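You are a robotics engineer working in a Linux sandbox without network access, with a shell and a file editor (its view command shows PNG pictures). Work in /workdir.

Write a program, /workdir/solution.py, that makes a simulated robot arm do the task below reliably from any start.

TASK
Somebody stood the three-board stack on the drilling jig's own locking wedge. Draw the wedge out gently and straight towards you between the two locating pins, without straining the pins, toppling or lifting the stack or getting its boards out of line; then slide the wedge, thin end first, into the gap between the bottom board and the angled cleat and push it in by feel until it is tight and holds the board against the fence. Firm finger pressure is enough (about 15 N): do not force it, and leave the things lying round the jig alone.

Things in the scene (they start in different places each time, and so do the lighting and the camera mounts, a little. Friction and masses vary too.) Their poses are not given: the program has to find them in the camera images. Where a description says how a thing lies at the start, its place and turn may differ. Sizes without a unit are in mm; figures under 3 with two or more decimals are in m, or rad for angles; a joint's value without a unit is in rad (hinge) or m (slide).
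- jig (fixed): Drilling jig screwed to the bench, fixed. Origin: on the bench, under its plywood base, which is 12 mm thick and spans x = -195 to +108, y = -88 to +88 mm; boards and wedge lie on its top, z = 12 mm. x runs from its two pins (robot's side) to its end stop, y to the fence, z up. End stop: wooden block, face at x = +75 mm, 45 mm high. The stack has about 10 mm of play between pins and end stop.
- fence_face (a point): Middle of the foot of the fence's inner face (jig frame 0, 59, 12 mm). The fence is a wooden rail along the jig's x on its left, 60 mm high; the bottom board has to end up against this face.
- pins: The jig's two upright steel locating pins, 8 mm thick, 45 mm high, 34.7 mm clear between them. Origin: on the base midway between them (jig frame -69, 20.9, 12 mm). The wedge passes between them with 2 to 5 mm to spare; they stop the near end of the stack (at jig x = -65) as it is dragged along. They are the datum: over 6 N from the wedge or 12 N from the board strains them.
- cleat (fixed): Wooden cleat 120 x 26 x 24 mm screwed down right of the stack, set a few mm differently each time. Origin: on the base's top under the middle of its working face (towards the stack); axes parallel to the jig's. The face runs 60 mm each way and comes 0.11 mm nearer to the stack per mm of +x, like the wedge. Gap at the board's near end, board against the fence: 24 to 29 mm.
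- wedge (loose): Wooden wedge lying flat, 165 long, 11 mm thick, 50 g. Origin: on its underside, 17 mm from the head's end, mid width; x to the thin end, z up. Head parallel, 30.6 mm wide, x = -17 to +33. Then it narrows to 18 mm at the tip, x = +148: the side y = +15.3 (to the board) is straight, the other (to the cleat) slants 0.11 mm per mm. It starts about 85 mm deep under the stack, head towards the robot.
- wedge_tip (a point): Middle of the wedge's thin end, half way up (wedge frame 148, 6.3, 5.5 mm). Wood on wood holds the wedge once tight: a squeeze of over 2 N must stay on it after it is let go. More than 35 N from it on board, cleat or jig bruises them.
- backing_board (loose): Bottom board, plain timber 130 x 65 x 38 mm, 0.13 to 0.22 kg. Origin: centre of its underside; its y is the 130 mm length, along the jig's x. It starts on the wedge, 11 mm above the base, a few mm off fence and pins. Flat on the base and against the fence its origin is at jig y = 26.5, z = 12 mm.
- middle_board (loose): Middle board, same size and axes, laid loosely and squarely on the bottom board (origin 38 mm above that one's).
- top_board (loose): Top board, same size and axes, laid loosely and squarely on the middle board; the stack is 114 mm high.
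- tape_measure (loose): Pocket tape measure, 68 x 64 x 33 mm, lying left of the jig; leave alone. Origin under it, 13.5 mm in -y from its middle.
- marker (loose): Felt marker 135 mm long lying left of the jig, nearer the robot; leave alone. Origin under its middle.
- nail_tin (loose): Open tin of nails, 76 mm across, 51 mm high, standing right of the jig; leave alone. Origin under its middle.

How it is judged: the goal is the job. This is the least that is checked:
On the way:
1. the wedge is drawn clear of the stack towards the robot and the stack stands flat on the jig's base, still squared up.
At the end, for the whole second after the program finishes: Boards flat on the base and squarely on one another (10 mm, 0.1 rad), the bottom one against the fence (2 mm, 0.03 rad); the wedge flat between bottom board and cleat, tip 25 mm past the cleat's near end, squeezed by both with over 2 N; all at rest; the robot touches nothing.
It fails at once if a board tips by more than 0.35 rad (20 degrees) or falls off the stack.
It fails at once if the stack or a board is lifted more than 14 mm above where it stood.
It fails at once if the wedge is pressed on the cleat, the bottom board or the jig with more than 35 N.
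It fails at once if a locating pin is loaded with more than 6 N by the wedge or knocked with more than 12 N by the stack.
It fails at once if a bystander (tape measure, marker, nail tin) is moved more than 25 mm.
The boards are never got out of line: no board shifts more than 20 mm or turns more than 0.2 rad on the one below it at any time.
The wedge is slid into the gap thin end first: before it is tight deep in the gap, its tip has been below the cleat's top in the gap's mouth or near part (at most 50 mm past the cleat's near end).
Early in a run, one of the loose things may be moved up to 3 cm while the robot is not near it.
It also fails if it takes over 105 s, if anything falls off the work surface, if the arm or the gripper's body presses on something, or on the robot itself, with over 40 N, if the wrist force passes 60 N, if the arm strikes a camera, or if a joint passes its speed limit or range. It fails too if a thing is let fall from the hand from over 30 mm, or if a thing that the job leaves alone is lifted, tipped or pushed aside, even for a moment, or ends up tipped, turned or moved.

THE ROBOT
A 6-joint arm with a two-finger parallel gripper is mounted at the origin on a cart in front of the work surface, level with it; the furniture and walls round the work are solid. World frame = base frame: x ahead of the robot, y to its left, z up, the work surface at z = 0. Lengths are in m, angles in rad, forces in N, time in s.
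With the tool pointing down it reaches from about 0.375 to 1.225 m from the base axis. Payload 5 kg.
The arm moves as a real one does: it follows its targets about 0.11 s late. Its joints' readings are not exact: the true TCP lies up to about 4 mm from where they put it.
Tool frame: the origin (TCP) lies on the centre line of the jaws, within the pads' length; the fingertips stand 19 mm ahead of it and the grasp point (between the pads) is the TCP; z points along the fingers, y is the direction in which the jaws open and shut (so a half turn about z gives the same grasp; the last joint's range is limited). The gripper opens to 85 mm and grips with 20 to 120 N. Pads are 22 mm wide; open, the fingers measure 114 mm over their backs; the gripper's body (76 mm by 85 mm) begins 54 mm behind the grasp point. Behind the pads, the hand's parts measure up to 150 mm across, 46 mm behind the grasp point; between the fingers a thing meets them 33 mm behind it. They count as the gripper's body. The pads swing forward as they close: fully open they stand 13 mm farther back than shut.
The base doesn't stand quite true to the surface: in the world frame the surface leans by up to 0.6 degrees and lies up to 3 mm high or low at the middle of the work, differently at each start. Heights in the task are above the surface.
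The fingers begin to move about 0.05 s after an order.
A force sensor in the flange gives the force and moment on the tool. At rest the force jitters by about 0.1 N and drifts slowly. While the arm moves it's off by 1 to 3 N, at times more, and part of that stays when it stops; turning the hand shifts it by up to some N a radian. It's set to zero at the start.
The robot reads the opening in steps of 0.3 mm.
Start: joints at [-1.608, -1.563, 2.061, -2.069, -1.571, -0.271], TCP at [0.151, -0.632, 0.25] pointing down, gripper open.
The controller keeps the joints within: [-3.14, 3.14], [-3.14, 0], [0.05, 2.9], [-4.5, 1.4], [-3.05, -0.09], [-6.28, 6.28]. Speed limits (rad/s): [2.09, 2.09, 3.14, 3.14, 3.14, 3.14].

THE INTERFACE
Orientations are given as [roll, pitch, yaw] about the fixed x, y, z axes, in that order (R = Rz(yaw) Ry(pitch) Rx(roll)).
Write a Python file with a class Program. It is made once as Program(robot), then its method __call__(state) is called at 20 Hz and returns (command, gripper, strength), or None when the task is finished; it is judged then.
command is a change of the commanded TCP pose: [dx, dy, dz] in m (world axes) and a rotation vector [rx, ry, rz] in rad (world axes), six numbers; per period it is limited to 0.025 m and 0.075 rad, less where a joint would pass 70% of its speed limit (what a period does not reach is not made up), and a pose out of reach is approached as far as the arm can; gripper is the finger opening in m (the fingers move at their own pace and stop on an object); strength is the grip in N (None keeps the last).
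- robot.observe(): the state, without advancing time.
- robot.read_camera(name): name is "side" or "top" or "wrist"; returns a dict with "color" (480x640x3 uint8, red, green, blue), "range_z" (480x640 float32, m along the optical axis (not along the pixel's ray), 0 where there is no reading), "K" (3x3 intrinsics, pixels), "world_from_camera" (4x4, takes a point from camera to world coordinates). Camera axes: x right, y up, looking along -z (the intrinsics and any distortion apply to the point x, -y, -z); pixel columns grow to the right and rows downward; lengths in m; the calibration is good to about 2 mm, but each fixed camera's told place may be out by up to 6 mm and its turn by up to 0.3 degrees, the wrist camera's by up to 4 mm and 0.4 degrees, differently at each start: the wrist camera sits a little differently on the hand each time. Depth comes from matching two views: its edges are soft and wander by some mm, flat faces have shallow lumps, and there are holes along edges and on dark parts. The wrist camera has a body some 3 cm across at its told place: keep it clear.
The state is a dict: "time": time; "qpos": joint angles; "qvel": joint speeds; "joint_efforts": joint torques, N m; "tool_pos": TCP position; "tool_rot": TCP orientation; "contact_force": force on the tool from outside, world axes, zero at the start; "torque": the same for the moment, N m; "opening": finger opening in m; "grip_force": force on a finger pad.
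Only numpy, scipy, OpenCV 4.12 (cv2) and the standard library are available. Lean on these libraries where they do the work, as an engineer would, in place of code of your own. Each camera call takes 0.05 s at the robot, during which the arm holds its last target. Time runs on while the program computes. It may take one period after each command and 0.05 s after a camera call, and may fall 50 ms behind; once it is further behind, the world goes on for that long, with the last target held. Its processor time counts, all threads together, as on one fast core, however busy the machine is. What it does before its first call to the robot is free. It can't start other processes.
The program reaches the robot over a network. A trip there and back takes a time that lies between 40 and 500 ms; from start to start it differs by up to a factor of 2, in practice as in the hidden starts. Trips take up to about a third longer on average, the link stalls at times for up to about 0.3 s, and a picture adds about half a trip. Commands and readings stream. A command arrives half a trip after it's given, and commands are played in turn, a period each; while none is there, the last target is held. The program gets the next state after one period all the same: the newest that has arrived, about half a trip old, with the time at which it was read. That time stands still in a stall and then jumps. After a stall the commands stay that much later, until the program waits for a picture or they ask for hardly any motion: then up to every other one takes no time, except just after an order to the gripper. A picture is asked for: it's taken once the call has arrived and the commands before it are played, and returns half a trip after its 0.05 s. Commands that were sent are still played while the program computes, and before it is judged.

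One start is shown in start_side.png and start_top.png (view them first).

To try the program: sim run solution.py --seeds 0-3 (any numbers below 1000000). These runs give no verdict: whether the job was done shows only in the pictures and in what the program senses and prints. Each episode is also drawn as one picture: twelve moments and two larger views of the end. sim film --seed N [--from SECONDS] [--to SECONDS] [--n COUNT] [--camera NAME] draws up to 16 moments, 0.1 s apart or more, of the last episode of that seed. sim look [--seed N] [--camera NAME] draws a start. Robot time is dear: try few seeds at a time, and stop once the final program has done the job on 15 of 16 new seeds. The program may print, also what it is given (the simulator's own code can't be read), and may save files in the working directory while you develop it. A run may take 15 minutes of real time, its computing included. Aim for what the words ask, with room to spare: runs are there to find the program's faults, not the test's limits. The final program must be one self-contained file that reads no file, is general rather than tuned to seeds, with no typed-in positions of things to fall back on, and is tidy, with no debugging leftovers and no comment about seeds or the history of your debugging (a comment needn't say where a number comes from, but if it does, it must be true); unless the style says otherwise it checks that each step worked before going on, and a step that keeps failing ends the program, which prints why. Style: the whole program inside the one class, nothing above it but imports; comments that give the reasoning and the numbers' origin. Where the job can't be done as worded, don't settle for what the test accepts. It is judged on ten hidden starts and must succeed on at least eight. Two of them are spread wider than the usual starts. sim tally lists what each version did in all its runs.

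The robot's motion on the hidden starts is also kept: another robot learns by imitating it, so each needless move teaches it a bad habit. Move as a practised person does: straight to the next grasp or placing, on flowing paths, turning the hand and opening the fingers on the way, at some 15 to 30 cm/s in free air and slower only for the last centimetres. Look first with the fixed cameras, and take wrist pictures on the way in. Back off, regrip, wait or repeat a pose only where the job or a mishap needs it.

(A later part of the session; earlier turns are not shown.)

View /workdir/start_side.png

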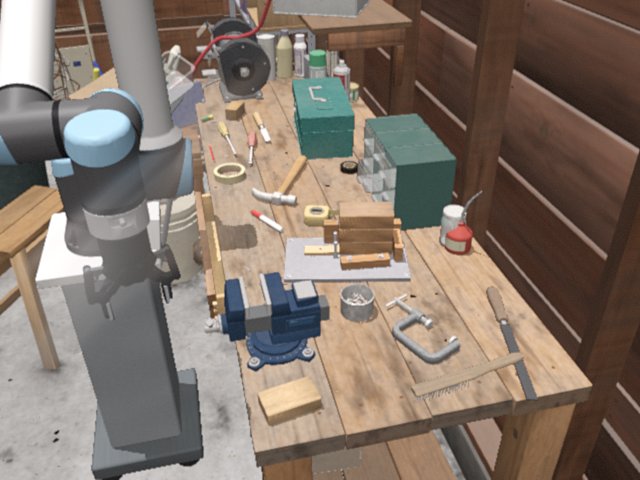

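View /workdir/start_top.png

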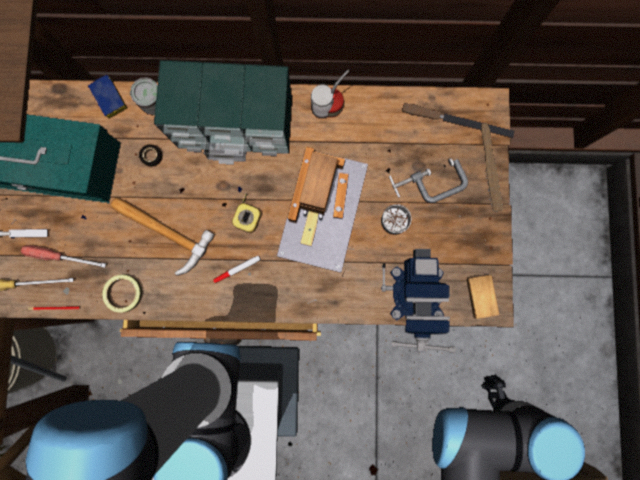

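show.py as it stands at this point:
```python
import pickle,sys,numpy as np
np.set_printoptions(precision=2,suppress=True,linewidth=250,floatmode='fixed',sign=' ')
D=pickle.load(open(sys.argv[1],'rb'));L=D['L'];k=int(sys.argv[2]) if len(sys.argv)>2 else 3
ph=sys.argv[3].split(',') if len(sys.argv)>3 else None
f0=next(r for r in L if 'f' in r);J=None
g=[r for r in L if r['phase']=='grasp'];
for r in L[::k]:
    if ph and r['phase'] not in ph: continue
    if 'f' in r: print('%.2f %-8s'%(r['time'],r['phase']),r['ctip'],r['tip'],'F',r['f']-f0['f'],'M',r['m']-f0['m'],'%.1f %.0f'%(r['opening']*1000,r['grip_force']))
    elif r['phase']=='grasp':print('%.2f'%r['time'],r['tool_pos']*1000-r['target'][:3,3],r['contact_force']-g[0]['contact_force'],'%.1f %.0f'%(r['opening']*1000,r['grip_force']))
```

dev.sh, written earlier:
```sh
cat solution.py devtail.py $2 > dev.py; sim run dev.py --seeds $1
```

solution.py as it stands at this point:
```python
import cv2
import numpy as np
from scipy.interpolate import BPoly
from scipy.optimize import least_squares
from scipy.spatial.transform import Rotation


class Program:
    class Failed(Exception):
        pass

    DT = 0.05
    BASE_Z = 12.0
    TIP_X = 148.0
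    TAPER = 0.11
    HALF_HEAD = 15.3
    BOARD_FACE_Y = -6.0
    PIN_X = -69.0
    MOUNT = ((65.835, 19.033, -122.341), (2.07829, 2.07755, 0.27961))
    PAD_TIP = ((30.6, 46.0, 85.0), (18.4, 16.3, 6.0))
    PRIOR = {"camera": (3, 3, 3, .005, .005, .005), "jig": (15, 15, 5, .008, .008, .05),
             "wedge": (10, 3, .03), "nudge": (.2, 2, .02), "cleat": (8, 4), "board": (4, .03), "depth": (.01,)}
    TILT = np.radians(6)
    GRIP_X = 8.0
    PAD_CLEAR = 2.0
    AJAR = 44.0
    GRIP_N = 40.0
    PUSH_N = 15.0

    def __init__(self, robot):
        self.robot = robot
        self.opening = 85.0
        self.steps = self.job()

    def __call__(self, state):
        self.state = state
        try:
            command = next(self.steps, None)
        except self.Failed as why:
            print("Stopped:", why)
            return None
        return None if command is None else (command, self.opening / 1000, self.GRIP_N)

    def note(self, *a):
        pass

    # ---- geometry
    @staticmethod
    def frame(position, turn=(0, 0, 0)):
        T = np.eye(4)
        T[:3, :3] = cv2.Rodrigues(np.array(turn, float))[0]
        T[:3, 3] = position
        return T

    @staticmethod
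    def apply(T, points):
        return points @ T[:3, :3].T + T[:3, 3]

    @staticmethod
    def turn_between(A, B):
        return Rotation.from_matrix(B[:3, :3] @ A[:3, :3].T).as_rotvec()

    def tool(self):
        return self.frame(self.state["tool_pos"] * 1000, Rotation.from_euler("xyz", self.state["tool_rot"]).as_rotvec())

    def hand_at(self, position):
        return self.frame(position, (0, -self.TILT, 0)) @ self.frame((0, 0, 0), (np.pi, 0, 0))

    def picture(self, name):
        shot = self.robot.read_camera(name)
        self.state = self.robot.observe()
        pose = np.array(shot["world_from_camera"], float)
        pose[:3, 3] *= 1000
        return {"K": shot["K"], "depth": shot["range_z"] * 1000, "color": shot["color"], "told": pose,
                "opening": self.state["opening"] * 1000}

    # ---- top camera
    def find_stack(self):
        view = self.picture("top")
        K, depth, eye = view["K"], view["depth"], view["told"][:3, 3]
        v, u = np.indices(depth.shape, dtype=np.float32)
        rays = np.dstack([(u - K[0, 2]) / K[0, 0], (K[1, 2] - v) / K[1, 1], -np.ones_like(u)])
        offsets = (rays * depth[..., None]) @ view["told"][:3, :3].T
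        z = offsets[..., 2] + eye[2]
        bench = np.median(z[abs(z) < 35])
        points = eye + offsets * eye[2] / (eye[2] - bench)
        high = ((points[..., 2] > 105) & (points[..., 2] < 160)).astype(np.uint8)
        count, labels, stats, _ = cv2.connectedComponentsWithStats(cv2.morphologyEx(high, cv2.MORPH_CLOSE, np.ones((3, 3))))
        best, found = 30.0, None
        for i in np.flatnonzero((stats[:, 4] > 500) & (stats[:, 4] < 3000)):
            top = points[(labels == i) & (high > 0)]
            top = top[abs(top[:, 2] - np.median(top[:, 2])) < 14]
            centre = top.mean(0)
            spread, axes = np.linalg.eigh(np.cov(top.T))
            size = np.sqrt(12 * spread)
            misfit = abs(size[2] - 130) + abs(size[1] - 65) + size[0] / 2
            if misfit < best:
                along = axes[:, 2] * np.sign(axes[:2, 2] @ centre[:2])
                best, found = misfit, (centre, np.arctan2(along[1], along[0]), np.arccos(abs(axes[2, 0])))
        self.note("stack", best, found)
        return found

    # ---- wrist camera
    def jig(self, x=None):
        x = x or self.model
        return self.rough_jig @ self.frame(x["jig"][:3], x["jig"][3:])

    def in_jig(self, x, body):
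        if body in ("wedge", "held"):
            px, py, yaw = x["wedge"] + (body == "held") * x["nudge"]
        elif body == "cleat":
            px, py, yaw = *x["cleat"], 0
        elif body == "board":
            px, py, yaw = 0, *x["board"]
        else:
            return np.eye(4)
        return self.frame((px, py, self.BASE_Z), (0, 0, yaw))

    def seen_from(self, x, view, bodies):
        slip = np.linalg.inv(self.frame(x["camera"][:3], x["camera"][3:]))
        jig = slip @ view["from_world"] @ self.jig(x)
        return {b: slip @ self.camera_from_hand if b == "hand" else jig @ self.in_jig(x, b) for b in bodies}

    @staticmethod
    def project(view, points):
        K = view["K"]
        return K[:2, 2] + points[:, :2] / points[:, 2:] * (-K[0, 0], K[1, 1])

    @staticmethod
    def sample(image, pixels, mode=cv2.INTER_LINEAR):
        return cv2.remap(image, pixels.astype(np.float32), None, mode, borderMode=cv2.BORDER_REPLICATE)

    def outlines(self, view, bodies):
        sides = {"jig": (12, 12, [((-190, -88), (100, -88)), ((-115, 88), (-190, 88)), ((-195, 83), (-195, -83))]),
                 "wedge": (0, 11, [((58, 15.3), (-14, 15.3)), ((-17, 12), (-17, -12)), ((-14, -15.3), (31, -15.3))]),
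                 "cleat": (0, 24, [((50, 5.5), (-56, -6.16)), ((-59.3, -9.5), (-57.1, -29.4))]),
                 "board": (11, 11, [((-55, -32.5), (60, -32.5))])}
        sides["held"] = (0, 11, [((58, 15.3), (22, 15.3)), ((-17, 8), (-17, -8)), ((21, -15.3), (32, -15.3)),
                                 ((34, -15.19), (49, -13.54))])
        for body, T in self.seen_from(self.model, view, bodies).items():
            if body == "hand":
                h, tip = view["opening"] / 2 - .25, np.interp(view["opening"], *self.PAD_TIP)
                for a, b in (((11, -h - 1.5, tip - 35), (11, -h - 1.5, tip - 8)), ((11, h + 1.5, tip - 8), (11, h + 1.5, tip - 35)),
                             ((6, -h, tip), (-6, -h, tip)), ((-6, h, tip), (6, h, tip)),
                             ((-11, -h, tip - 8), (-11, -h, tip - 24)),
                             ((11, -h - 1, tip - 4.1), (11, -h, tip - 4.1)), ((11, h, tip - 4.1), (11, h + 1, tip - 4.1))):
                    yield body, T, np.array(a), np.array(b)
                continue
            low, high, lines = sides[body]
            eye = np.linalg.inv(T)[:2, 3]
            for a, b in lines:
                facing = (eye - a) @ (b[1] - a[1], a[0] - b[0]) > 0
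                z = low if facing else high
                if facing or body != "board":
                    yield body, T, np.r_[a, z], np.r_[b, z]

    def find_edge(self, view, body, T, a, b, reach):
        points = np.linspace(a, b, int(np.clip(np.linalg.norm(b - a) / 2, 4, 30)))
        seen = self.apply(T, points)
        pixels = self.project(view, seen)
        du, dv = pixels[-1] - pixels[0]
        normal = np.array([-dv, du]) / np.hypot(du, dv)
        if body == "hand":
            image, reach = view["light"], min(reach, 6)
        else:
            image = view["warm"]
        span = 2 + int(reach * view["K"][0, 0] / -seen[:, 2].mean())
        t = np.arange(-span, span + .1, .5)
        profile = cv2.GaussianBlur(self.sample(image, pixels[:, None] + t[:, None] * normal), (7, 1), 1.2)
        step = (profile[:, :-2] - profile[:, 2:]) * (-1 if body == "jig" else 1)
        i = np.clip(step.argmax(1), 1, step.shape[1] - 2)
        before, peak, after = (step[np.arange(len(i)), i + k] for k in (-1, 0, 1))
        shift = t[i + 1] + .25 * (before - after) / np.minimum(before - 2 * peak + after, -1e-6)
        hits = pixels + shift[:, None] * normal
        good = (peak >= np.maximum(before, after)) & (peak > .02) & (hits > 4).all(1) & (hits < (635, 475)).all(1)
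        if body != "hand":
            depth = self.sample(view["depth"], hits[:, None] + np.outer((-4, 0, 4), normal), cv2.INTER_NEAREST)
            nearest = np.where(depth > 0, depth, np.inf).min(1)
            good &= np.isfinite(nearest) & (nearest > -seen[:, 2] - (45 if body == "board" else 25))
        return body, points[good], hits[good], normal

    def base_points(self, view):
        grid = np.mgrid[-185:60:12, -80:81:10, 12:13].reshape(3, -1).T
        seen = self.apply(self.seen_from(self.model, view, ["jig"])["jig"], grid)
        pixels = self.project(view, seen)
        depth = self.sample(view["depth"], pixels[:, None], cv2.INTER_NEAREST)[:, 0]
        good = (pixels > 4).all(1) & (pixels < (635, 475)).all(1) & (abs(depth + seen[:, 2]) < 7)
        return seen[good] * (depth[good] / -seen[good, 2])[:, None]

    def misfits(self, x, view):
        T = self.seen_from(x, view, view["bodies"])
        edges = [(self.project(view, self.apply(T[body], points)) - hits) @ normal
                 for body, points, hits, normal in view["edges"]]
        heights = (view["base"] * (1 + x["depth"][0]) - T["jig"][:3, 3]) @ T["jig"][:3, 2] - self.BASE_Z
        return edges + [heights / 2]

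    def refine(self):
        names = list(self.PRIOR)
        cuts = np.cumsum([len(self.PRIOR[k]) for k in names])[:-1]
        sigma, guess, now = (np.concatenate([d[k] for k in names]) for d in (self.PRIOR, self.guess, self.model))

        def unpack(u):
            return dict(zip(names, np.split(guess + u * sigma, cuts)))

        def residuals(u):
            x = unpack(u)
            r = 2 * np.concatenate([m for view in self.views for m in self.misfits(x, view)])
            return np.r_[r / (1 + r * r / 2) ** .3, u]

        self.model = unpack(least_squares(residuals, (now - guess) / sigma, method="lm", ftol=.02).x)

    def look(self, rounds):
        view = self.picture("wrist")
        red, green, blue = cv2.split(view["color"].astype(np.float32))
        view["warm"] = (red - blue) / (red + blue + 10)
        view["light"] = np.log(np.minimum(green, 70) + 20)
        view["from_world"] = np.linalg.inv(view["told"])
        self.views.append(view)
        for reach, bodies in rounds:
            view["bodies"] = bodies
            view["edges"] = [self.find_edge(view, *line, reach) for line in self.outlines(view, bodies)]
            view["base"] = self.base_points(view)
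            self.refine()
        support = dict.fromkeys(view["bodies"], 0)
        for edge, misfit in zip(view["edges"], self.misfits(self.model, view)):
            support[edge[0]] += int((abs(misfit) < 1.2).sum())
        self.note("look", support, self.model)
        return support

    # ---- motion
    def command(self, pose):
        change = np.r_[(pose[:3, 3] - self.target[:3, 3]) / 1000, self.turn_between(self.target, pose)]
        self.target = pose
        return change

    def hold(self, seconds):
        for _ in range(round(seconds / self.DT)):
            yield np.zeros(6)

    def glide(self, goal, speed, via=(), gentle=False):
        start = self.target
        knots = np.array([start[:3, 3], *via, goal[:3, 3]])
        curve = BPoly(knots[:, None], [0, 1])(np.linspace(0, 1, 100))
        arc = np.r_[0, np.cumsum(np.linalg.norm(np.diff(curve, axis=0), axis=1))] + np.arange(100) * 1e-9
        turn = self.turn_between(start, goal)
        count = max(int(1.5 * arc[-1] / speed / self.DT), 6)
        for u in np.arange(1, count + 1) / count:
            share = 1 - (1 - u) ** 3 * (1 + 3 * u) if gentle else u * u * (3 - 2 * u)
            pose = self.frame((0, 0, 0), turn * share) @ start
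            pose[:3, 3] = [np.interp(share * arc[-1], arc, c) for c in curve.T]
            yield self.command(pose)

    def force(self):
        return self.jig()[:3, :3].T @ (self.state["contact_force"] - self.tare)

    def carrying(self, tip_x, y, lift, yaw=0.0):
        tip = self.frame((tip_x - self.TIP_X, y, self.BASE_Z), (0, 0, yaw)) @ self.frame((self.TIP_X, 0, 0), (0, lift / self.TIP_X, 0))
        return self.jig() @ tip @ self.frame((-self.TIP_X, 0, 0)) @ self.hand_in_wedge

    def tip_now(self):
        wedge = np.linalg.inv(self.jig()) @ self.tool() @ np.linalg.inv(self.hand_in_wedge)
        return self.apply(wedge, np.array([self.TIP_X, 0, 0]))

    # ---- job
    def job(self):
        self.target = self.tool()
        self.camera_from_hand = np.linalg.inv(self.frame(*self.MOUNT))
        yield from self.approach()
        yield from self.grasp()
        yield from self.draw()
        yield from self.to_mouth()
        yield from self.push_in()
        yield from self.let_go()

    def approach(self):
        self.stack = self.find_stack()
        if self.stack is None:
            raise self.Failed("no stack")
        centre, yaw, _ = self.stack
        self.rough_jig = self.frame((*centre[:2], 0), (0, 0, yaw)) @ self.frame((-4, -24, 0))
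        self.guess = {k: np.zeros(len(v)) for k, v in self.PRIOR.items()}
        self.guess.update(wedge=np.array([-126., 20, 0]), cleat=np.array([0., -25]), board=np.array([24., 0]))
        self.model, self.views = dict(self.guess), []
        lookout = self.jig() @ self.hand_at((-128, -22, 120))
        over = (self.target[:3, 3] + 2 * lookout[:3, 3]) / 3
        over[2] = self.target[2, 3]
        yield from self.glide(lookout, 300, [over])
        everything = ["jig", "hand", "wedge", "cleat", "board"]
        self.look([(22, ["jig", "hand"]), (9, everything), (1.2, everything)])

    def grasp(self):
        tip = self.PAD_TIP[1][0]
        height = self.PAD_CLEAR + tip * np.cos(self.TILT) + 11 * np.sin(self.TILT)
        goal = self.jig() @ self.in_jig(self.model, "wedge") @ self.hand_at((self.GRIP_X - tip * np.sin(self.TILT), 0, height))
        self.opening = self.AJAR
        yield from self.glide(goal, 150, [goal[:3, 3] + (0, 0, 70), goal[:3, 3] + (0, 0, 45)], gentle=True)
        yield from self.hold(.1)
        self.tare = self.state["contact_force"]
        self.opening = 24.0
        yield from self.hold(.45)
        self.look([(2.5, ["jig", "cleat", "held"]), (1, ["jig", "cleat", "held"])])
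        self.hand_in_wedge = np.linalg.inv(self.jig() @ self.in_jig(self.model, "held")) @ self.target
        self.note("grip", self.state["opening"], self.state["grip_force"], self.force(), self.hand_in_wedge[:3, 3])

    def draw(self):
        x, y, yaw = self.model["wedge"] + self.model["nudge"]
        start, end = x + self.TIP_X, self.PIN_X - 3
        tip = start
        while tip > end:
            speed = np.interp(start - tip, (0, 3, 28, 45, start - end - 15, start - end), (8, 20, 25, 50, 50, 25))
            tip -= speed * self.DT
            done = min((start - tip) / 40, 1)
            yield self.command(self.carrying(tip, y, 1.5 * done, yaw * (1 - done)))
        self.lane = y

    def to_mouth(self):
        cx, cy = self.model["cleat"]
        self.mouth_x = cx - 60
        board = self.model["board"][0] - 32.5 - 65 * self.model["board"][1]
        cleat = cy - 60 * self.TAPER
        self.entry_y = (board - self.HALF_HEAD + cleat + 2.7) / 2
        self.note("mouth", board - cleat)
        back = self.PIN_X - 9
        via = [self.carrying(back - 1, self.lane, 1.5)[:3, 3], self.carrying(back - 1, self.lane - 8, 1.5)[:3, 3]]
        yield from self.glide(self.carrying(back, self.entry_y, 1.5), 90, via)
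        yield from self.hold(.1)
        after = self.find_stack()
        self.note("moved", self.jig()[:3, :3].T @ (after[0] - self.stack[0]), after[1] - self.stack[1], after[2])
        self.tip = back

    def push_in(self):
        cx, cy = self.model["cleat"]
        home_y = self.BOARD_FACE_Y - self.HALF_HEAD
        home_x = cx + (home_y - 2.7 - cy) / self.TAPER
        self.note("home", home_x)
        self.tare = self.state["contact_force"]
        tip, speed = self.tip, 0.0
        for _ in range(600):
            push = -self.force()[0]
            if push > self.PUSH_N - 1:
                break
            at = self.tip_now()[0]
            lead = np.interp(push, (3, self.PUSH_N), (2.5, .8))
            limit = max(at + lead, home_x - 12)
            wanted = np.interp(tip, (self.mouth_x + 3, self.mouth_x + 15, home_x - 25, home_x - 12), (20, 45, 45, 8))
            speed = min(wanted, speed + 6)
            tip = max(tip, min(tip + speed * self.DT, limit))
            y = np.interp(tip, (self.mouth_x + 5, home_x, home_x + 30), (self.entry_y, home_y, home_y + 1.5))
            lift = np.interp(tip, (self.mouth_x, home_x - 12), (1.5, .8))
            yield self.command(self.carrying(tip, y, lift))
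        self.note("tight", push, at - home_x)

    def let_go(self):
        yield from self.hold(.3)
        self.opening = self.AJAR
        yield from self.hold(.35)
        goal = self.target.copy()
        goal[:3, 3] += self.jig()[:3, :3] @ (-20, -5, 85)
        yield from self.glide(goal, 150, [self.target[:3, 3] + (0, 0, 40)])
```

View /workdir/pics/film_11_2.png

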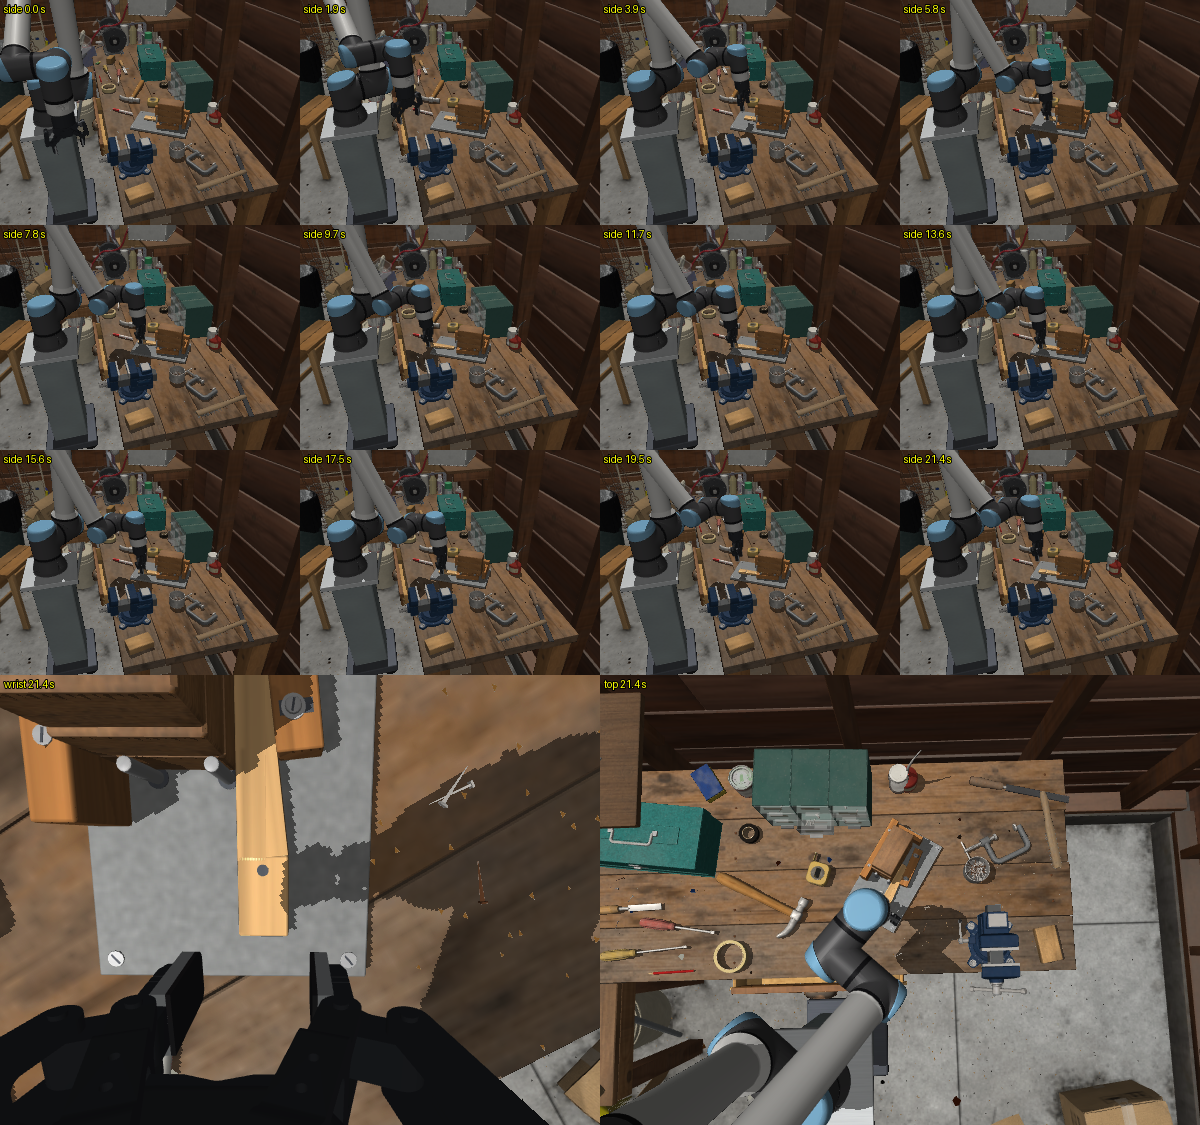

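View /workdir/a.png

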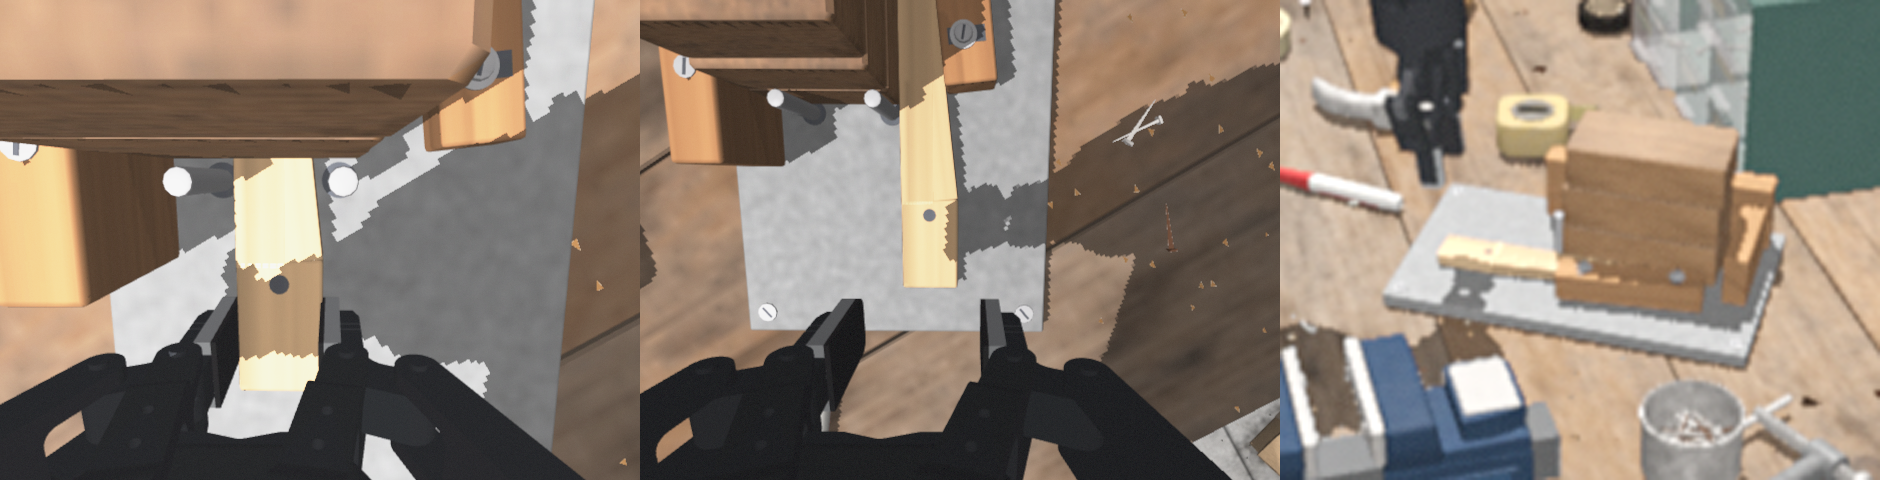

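```bash
cd /workdir; python3 show.py d/r_640_255.pkl 1 grasp | tail -9;  python3 show.py d/r_640_255.pkl 1 draw,to_mouth | sed -n '1,14p;40,72p'; sim film --seed 2 --from 7.3 --to 9.1 --n 12 --camera side
```

```text
4.85 [-0.13  0.01  3.36] [ 0.48  1.67 -0.27] 44.1 0
4.89 [-0.12  0.02  1.97] [ 0.37  0.54  0.35] 44.1 0
4.92 [-0.13  0.03  1.34] [ 0.26  0.89  0.14] 44.1 0
5.00 [-0.09  0.03  0.29] [ 0.03  1.43  0.08] 44.1 0
5.03 [-0.07  0.03  0.13] [-0.43  1.51  0.03] 44.1 0
5.10 [-0.03  0.01  0.02] [ 0.44  1.18  0.50] 44.1 0
5.15 [-0.02  0.01  0.01] [ 0.10  1.15  0.44] 38.1 0
5.19 [ 0.03 -0.03  0.04] [-0.76  2.42  9.71] 32.1 5
5.23 [ 0.16 -0.16  0.29] [-7.74  5.63 18.32] 29.6 42
5.30 draw     [ 18.36  20.08  12.00] [ 18.99  20.02  12.42] F [ 0.00  0.00  0.00] M [ 0.00  0.00  0.00] 29.6 42
5.80 draw     [ 17.88  20.09  12.00] [ 18.99  20.02  12.41] F [ 0.43 -0.23  0.06] M [ 0.00 -0.02  0.01] 29.6 42
5.85 draw     [ 17.31  20.11  12.00] [ 18.98  20.02  12.40] F [ 0.34 -0.44 -0.13] M [ 0.00 -0.02  0.01] 29.6 42
5.91 draw     [ 16.62  20.13  12.00] [ 18.98  20.02  12.41] F [ 0.35  0.31  0.02] M [-0.00 -0.01  0.01] 29.6 42
5.96 draw     [ 15.79  20.15  12.00] [ 18.98  20.01  12.41] F [ 0.37 -0.02 -0.10] M [ 0.01 -0.05  0.01] 29.6 42
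6.01 draw     [ 14.79  20.18  12.00] [ 18.95  20.01  12.45] F [ 3.69 -0.20 -3.49] M [ 0.00 -0.90  0.01] 29.6 41
6.05 draw     [ 13.78  20.20  12.00] [ 18.90  20.01  12.51] F [ 6.47 -0.01 -6.45] M [ 0.07 -1.73  0.02] 29.6 41
6.08 draw     [ 12.76  20.23  12.00] [ 18.86  20.01  12.57] F [ 8.65  0.21 -7.89] M [ 0.11 -2.11  0.04] 29.6 40
6.16 draw     [ 11.73  20.26  12.00] [ 18.44  20.00  12.69] F [ 10.75   0.56 -11.36] M [ 0.10 -2.69  0.10] 29.4 40
6.20 draw     [ 10.69  20.28  12.00] [ 17.97  20.01  12.66] F [ 11.20   0.85 -11.65] M [ 0.09 -2.65  0.11] 29.4 40
6.25 draw     [  9.64  20.31  12.00] [ 17.29  20.02  12.64] F [ 11.36  -0.12 -11.80] M [ 0.09 -2.62  0.11] 29.4 40
6.31 draw     [  8.58  20.34  12.00] [ 16.28  20.05  12.60] F [ 10.70   0.39 -12.29] M [ 0.08 -2.57  0.11] 29.4 40
6.36 draw     [  7.51  20.37  12.00] [ 15.32  20.07  12.57] F [ 13.50   0.24 -13.83] M [ 0.13 -3.43  0.09] 29.4 40
6.39 draw     [  6.43  20.39  12.00] [ 14.81  20.09  12.68] F [ 15.78   0.46 -15.79] M [ 0.15 -3.84  0.12] 29.4 40
7.70 draw     [-33.18  21.12  12.00] [-15.95  20.89  12.94] F [ 15.80   1.27 -14.43] M [ 0.24 -3.86  0.15] 29.4 40
7.74 draw     [-35.68  21.12  12.00] [-17.47  20.92  12.94] F [ 15.76   0.68 -14.25] M [ 0.25 -3.83  0.15] 29.4 40
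7.80 draw     [-38.18  21.12  12.00] [-19.77  20.98  12.93] F [ 15.00   0.65 -13.51] M [ 0.25 -3.73  0.15] 29.4 40
7.85 draw     [-40.68  21.12  12.00] [-21.90  20.99  12.90] F [ 14.40   0.00 -13.91] M [ 0.25 -3.54  0.15] 29.4 40
7.90 draw     [-43.18  21.12  12.00] [-24.38  21.00  12.72] F [  8.13  -0.84 -13.40] M [ 0.16 -1.88  0.16] 29.4 40
7.95 draw     [-45.68  21.12  12.00] [-27.23  21.05  12.33] F [  7.78   0.09 -13.13] M [ 0.18 -1.80  0.16] 29.4 40
8.01 draw     [-48.18  21.12  12.00] [-30.26  21.08  12.19] F [  7.62   0.80 -12.27] M [ 0.18 -1.66  0.17] 29.4 40
8.05 draw     [-50.68  21.12  12.00] [-32.38  21.09  12.15] F [  7.70   1.06 -12.52] M [ 0.18 -1.71  0.16] 29.4 40
8.09 draw     [-53.18  21.12  12.00] [-34.47  21.09  12.14] F [  7.35   0.86 -11.75] M [ 0.18 -1.73  0.16] 29.4 40
8.12 draw     [-55.68  21.12  12.00] [-36.13  21.10  12.15] F [  8.01   1.24 -12.05] M [ 0.18 -1.72  0.16] 29.4 40
8.18 draw     [-58.18  21.12  12.00] [-39.06  21.10  12.13] F [  8.23  -0.05 -12.64] M [ 0.18 -1.70  0.16] 29.4 40
8.25 draw     [-60.58  21.12  12.00] [-42.39  21.10  12.13] F [  7.40   0.89 -13.03] M [ 0.18 -1.69  0.15] 29.4 40
8.31 draw     [-62.78  21.12  12.00] [-45.31  21.10  12.13] F [  7.32   1.19 -13.72] M [ 0.19 -1.69  0.17] 29.4 40
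8.35 draw     [-64.80  21.12  12.00] [-47.39  21.10  12.13] F [  7.68   1.00 -12.81] M [ 0.18 -1.68  0.17] 29.4 40
8.38 draw     [-66.65  21.12  12.00] [-49.07  21.10  12.13] F [  7.75   0.50 -12.75] M [ 0.17 -1.67  0.17] 29.4 40
8.43 draw     [-68.35  21.12  12.00] [-51.57  21.10  12.12] F [  8.34   0.48 -13.28] M [ 0.18 -1.66  0.17] 29.4 40
8.50 draw     [-69.90  21.12  12.00] [-54.91  21.10  12.12] F [  8.37   0.29 -13.44] M [ 0.18 -1.65  0.17] 29.4 40
8.56 draw     [-71.33  21.12  12.00] [-57.79  21.10  12.11] F [  7.80   0.57 -13.68] M [ 0.19 -1.64  0.16] 29.4 40
8.61 draw     [-72.63  21.12  12.00] [-60.14  21.10  12.11] F [  7.97   0.39 -13.98] M [ 0.18 -1.63  0.17] 29.4 40
8.64 to_mouth [-73.19  21.10  12.00] [-61.63  21.10  12.10] F [  8.70   0.15 -13.20] M [ 0.18 -1.64  0.16] 29.4 40
8.68 to_mouth [-74.70  20.72  12.00] [-63.02  21.10  12.11] F [  7.63   1.30 -12.85] M [ 0.18 -1.63  0.17] 29.4 40
8.75 to_mouth [-76.43  19.06  12.00] [-65.94  21.11  12.10] F [  6.86   0.79 -13.82] M [ 0.18 -1.34  0.17] 29.4 40
8.80 to_mouth [-77.50  16.10  12.00] [-67.79  21.12  12.02] F [  6.83   0.46 -12.72] M [ 0.17 -1.36  0.17] 29.4 40
8.86 to_mouth [-78.07  12.41  12.00] [-69.67  21.13  12.01] F [  6.53   0.38 -12.74] M [ 0.17 -1.38  0.16] 29.4 40
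8.90 to_mouth [-78.35   8.25  12.00] [-70.87  21.12  12.01] F [  6.64   1.14 -13.08] M [ 0.17 -1.36  0.17] 29.4 40
8.96 to_mouth [-78.47   3.80  12.00] [-72.23  21.10  11.99] F [  6.32   0.69 -13.23] M [ 0.19 -1.40  0.17] 29.4 40
8.99 to_mouth [-78.48  -0.81  12.00] [-72.96  20.99  12.01] F [  6.23   0.77 -12.59] M [ 0.22 -1.40  0.17] 29.4 40
9.04 to_mouth [-78.44  -5.41  12.00] [-74.27  20.43  12.02] F [  6.93   1.05 -12.86] M [ 0.27 -1.39  0.18] 29.4 40
9.11 to_mouth [-78.37  -9.87  12.00] [-76.10  18.35  12.01] F [  5.99   1.37 -12.96] M [ 0.29 -1.34  0.19] 29.4 40
9.14 to_mouth [-78.28 -14.03  12.00] [-76.83  16.66  11.99] F [  7.11   1.17 -13.34] M [ 0.29 -1.33  0.20] 29.4 40
9.20 to_mouth [-78.19 -17.77  12.00] [-77.71  12.88  11.98] F [  6.18   2.21 -14.12] M [ 0.27 -1.33  0.19] 29.4 40
9.25 to_mouth [-78.12 -20.92  12.00] [-78.13   9.00  11.97] F [  6.15   2.17 -13.30] M [ 0.26 -1.33  0.19] 29.4 40
9.31 to_mouth [-78.05 -23.36  12.00] [-78.36   4.02  11.97] F [  6.35   1.61 -12.82] M [ 0.23 -1.34  0.18] 29.4 40
picture: /workdir/pics/part_0_2.png
```

View /workdir/pics/part_0_2.png

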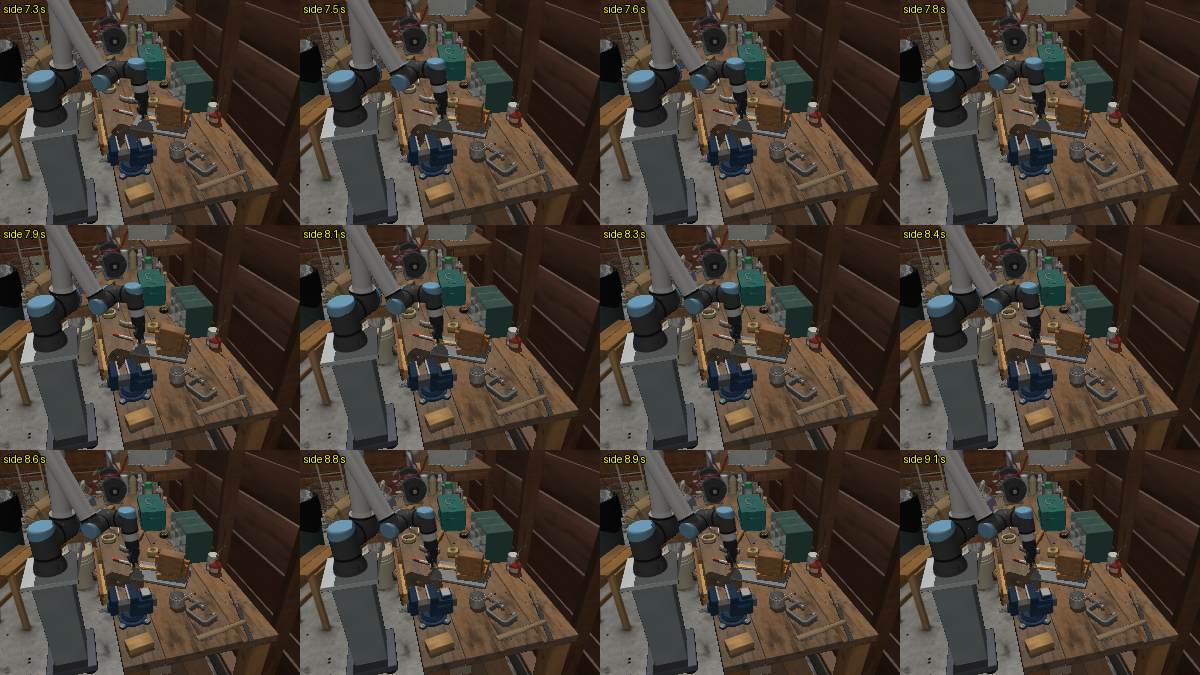

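```bash
cd /workdir; python3 - <<'E'
s=open('solution.py').read()
s=s.replace("PAD_CLEAR = 2.0","PAD_CLEAR = 4.0")
s=s.replace('"nudge": (.2, 2, .02),','"nudge": (.2, 2, .02), "home": (5, 2, .02),')
s=s.replace('''        elif body == "cleat":''','''        elif body == "home":
            px, py, yaw = x["home"]
        elif body == "cleat":''')
s=s.replace('''        for body, T in self.seen_from(self.model, view, bodies).items():''','''        sides["home"] = (0, 11, [((45, 15.3), (-14, 15.3)), *sides["wedge"][2][1:]])
        for body, T in self.seen_from(self.model, view, bodies).items():''')
s=s.replace('''@ self.target
        self.note("grip"''','''@ self.tool()
        self.note("grip"''')
s=s.replace("(2.5, .8)","(2.8, 1.7)")
s+='''        self.guess["home"] = self.model["home"] = np.r_[self.tight[0] - self.TIP_X, self.tight[1], 0]
        self.look([(4, ["jig", "cleat", "home"]), (1, ["jig", "cleat", "home"])])
'''
s=s.replace('''        self.note("tight"''','''        self.tight = self.tip_now()
        self.note("tight"''')
open('solution.py','w').write(s)
E
cat > extra.py <<'E'

_P=Program
class Program(_P):
    def job(s):
        yield from _P.job(s)
        yield from s.inspect()
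        yield from s.pull()
    def inspect(s):
        here=s.target.copy()
        g=s.jig()@s.frame((-130,-60,175),(0,-.3,0))@s.frame((0,0,0),(np.pi,0,0))
        yield from s.glide(g,200);yield from s.hold(.3)
        v=s.picture('wrist');v['from_world']=np.linalg.inv(v['told']);K=v['K'];z=v['depth']*(1+s.model['depth'][0]);b,a=np.indices(z.shape)
        P=s.apply(np.linalg.inv(s.seen_from(s.model,v,['jig'])['jig']),np.dstack([(a-K[0,2])/K[0,0]*z,(K[1,2]-b)/K[1,1]*z,-z])[z>0])
        out=[]
        for z0 in (12,50,88):
            B=P[(P[:,2]>z0+15)&(P[:,2]<z0+32)]
            n=B[(B[:,1]>10)&(B[:,1]<32)&(abs(B[:,0]+60)<15)];r=B[(B[:,0]>-45)&(B[:,0]<30)&(abs(B[:,1]+8)<10)]
            k=np.polyfit(r[:,0],r[:,1],1) if len(r)>20 else (np.nan,np.nan)
            out.append([np.median(n[:,0])+65,k[1]+6,k[0]*57.3])
        print('BOARDS x,y,deg',np.round(out,1).tolist())
        yield from s.glide(here,200)
    def pull(s):
        W=s.in_jig(s.model,'home');g=s.jig()@W@s.hand_in_wedge;g[2,3]+=.8
        yield from s.glide(g,120,[g[:3,3]+(0,0,50)],gentle=True);yield from s.hold(.8)
        s.tare=s.state['contact_force'];s.opening=24;yield from s.hold(1)
        F=[]
        for i in range(40):
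            g=g.copy();g[:3,3]-=s.jig()[:3,0]*.2;yield s.command(g);F.append(s.force()[0])
        print('PULL',np.round(F[::3],1))
E
sh dev.sh 0-3 extra.py
```

```text
seed 0: ran (24.11 s, 0.45 s of it while the program computed)
  peaks (forces smoothed over 0.04 s; joint_speed as a share of its limit): {'wrist_N': 24.86, 'joint_speed': 0.26}
  printed:
    0.15 stack 10.200252023310917 (array([ 590.135, -193.656,  135.472]), -0.5819924334279234, 0.021398228048593582)
    3.28 look {'jig': 63, 'hand': 54, 'wedge': 64, 'cleat': 27, 'board': 20} {'camera': [-2.63, 3.23, -0.54, -0.05, -0.37, -0.19], 'jig': [-6.77, 3.79, -1.28, 0.48, 0.64, 0.35], 'wedge': [-126.83, 21.29, -0.62], 'nudge': [0.0, 0.0, 0.0], 'home': [0.0, 0.0, 0.0], 'cleat': [1.89, -23.51], 'board': [23.76, -0.61], 'depth': [0.37]}
    5.22 look {'jig': 25, 'cleat': 8, 'held': 38} {'camera': [-3.26, 2.76, -0.1, 0.17, -0.64, -0.15], 'jig': [-6.13, 3.48, -0.55, 0.11, 0.44, 0.49], 'wedge': [-126.86, 21.26, -0.69], 'nudge': [0.17, 0.28, 0.05], 'home': [0.0, 0.0, 0.0], 'cleat': [1.7, -23.68], 'board': [23.61, -0.66], 'depth': [0.33]}
    5.22 grip 0.029376 38.54227602481842 [-6.83  -0.807 11.74 ] [ 5.507  0.1   23.408]
    8.31 mouth 22.13511214407445
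    9.43 stack 7.628314682434575 (array([ 589.813, -192.942,  123.971]), -0.5943792755411246, 0.018607648917346918)
    9.43 moved [ -0.57    0.402 -11.507] -0.01238684211320118 0.018607648917346918
    9.43 home -1.2099072387341627
    13.72 tight 14.752176475130703 -3.519392362055923
    15.44 look {'jig': 67, 'cleat': 18, 'home': 63} {'camera': [-3.41, 2.81, -0.14, 0.18, -0.66, -0.05], 'jig': [-6.08, 3.76, -0.54, 0.1, 0.41, 0.6], 'wedge': [-126.89, 21.25, -0.71], 'nudge': [0.22, 0.29, 0.06], 'home': [-153.06, -21.71, 0.09], 'cleat': [1.77, -23.73], 'board': [23.57, -0.67], 'depth': [0.31]}
    BOARDS x,y,deg [[1.3, -0.1, 0.0], [2.4, -0.2, -0.3], [6.9, -1.3, 0.3]]
    PULL [-8.1 -6.2  4.8  1.1  1.4  1.3  1.5  1.6  1.5  1.1  0.8  1.1  1.6  1.5]
    d/r_573_211.pkl max elbow 2.7525370614896825
seed 1: ran (24.27 s, 0.62 s of it while the program computed)
  peaks (forces smoothed over 0.04 s; joint_speed as a share of its limit): {'wrist_N': 34.1, 'joint_speed': 0.25}
  printed:
    0.17 stack 12.07405319950366 (array([ 663.653, -203.86 ,  133.852]), -0.20265400197717107, 0.022914847826194608)
    3.34 look {'jig': 64, 'hand': 50, 'wedge': 64, 'cleat': 27, 'board': 17} {'camera': [1.66, 2.56, 0.0, 0.08, -0.12, 0.13], 'jig': [6.27, -1.4, -5.04, 0.3, 0.69, -0.8], 'wedge': [-126.96, 19.74, -0.33], 'nudge': [0.0, 0.0, 0.0], 'home': [0.0, 0.0, 0.0], 'cleat': [-0.24, -25.76], 'board': [25.77, -0.44], 'depth': [0.24]}
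    5.31 look {'jig': 25, 'cleat': 15, 'held': 36} {'camera': [1.02, 2.21, 0.7, 0.15, -0.48, -0.02], 'jig': [6.54, -2.44, -4.11, -0.22, 0.58, -0.81], 'wedge': [-126.96, 19.67, -0.45], 'nudge': [0.09, 0.88, -0.14], 'home': [0.0, 0.0, 0.0], 'cleat': [-0.5, -26.06], 'board': [25.5, -0.53], 'depth': [0.18]}
    5.31 grip 0.029376 38.92168343067169 [-3.589  0.954  7.24 ] [ 5.863 -0.149 23.104]
    8.38 mouth 26.263453613142204
    9.54 stack 9.95578872286364 (array([ 667.544, -203.782,  122.996]), -0.22769565309998732, 0.02973715989215424)
    9.54 moved [  3.892   0.955 -10.813] -0.025041651122816255 0.02973715989215424
    9.54 home 18.23323959527466
    13.88 tight 14.235580489079824 -5.529057838502759
    15.66 look {'jig': 63, 'cleat': 23, 'home': 63} {'camera': [0.99, 2.21, 0.71, 0.15, -0.49, -0.01], 'jig': [6.53, -2.51, -4.2, -0.19, 0.62, -0.83], 'wedge': [-126.97, 19.69, -0.41], 'nudge': [0.09, 0.88, -0.13], 'home': [-135.26, -21.53, -0.13], 'cleat': [-0.46, -25.99], 'board': [25.6, -0.5], 'depth': [0.19]}
    BOARDS x,y,deg [[0.3, -0.3, -0.2], [3.3, -1.0, -0.0], [8.4, -0.5, 0.6]]
    PULL [-4.4 -3.   6.2  9.7  1.8  1.5  1.6  2.   1.4  1.9  1.5  1.7  1.5  1.6]
    d/r_654_226.pkl max elbow 2.5879033226904267
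seed 2: ran (25.8 s, 0.55 s of it while the program computed)
  peaks (forces smoothed over 0.04 s; joint_speed as a share of its limit): {'wrist_N': 22.91, 'joint_speed': 0.25}
  printed:
    0.21 stack 14.7813415632649 (array([ 655.976, -237.098,  136.16 ]), -0.5384133291927925, 0.025585569039353412)
    3.55 look {'jig': 62, 'hand': 54, 'wedge': 64, 'cleat': 23, 'board': 20} {'camera': [-1.21, 3.65, 1.16, -0.07, 0.01, 0.19], 'jig': [-3.75, 0.73, -4.59, 0.63, 0.41, -0.5], 'wedge': [-129.35, 20.82, -0.26], 'nudge': [0.0, 0.0, 0.0], 'home': [0.0, 0.0, 0.0], 'cleat': [1.21, -24.39], 'board': [25.5, -0.08], 'depth': [0.36]}
    5.67 look {'jig': 26, 'cleat': 9, 'held': 37} {'camera': [-1.91, 3.41, 1.52, 0.05, -0.27, 0.25], 'jig': [-3.28, 0.52, -3.97, 0.21, 0.32, -0.29], 'wedge': [-129.39, 20.8, -0.39], 'nudge': [0.13, 0.35, -0.04], 'home': [0.0, 0.0, 0.0], 'cleat': [0.82, -24.66], 'board': [25.25, -0.17], 'depth': [0.29]}
    5.67 grip 0.029376 38.81587028503418 [-5.327 -0.034  8.269] [ 5.674  0.086 23.294]
    8.67 mouth 24.205555529676808
    9.96 stack 13.016874209253162 (array([ 657.024, -238.369,  124.767]), -0.5493897516413268, 0.02176857360850839)
    9.96 moved [  1.617  -0.589 -11.383] -0.010976422448534251 0.02176857360850839
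    9.96 home 6.782578278903851
    14.95 tight 15.781467237522625 -5.240702177975602
    16.79 look {'jig': 66, 'cleat': 20, 'home': 63} {'camera': [-2.07, 3.46, 1.51, 0.06, -0.3, 0.36], 'jig': [-3.3, 0.7, -4.03, 0.24, 0.34, -0.2], 'wedge': [-129.36, 20.82, -0.36], 'nudge': [0.18, 0.36, -0.04], 'home': [-146.85, -21.62, 0.04], 'cleat': [0.97, -24.59], 'board': [25.35, -0.14], 'depth': [0.25]}
    BOARDS x,y,deg [[1.2, -0.5, -0.2], [1.1, -0.2, 0.1], [4.8, -0.5, 0.5]]
    PULL [-3.9 -3.6  0.9  4.5  1.4  1.2  1.   1.1  1.2  1.2  0.4  0.7  0.7  0.9]
    d/r_640_255.pkl max elbow 2.62080121059367
seed 3: ran (25.23 s, 0.56 s of it while the program computed)
  peaks (forces smoothed over 0.04 s; joint_speed as a share of its limit): {'wrist_N': 29.7, 'joint_speed': 0.23}
  printed:
    0.22 stack 11.414977905802111 (array([ 538.182, -191.394,  135.304]), -0.33969249788805395, 0.017389532434300352)
    3.21 look {'jig': 66, 'hand': 54, 'wedge': 64, 'cleat': 23, 'board': 18} {'camera': [-1.14, 1.27, -1.87, -0.11, -0.19, -0.09], 'jig': [0.99, 10.44, -6.52, 0.79, 0.02, -1.23], 'wedge': [-125.16, 19.76, -0.04], 'nudge': [0.0, 0.0, 0.0], 'home': [0.0, 0.0, 0.0], 'cleat': [-0.82, -25.79], 'board': [25.26, 0.26], 'depth': [0.28]}
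    5.38 look {'jig': 24, 'cleat': 11, 'held': 38} {'camera': [-2.13, 1.18, -1.4, -0.06, -0.6, -0.01], 'jig': [1.18, 9.87, -6.1, 0.27, -0.04, -1.05], 'wedge': [-125.16, 19.72, -0.11], 'nudge': [0.18, 0.57, -0.12], 'home': [0.0, 0.0, 0.0], 'cleat': [-1.09, -25.94], 'board': [25.12, 0.22], 'depth': [0.24]}
    5.38 grip 0.029376 38.42693746089935 [-7.267  0.724 12.289] [ 5.831  0.074 23.468]
    8.50 mouth 24.906199573105354
    9.73 stack 11.76409980588462 (array([ 542.408, -192.724,  124.291]), -0.36520741824028435, 0.020815858238293166)
    9.73 moved [  4.416   0.182 -11.016] -0.025514920352230408 0.020815858238293166
    9.73 home 16.511006770560282
    14.43 tight 15.31773463549431 -4.749900305474068
    16.27 look {'jig': 62, 'cleat': 22, 'home': 63} {'camera': [-2.08, 1.26, -1.44, -0.1, -0.59, -0.04], 'jig': [1.06, 9.82, -6.15, 0.29, -0.04, -1.07], 'wedge': [-125.12, 19.74, -0.12], 'nudge': [0.21, 0.56, -0.11], 'home': [-136.49, -21.65, -0.01], 'cleat': [-1.01, -25.84], 'board': [25.11, 0.21], 'depth': [0.23]}
    BOARDS x,y,deg [[1.4, -0.0, 0.6], [3.0, -0.7, -0.1], [6.3, -1.8, -0.1]]
    PULL [-7.2 -7.5  1.   8.3 -0.3  1.4  1.3  1.5  1.6  1.1  1.3  1.5  1.4  1.2]
    d/r_526_212.pkl max elbow 2.830217307299459
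seed 0 drawn, picture: /workdir/pics/film_15_0.png
seed 1 drawn, picture: /workdir/pics/film_15_1.png
seed 2 drawn, picture: /workdir/pics/film_15_2.png
seed 3 drawn, picture: /workdir/pics/film_15_3.png
4 run
```

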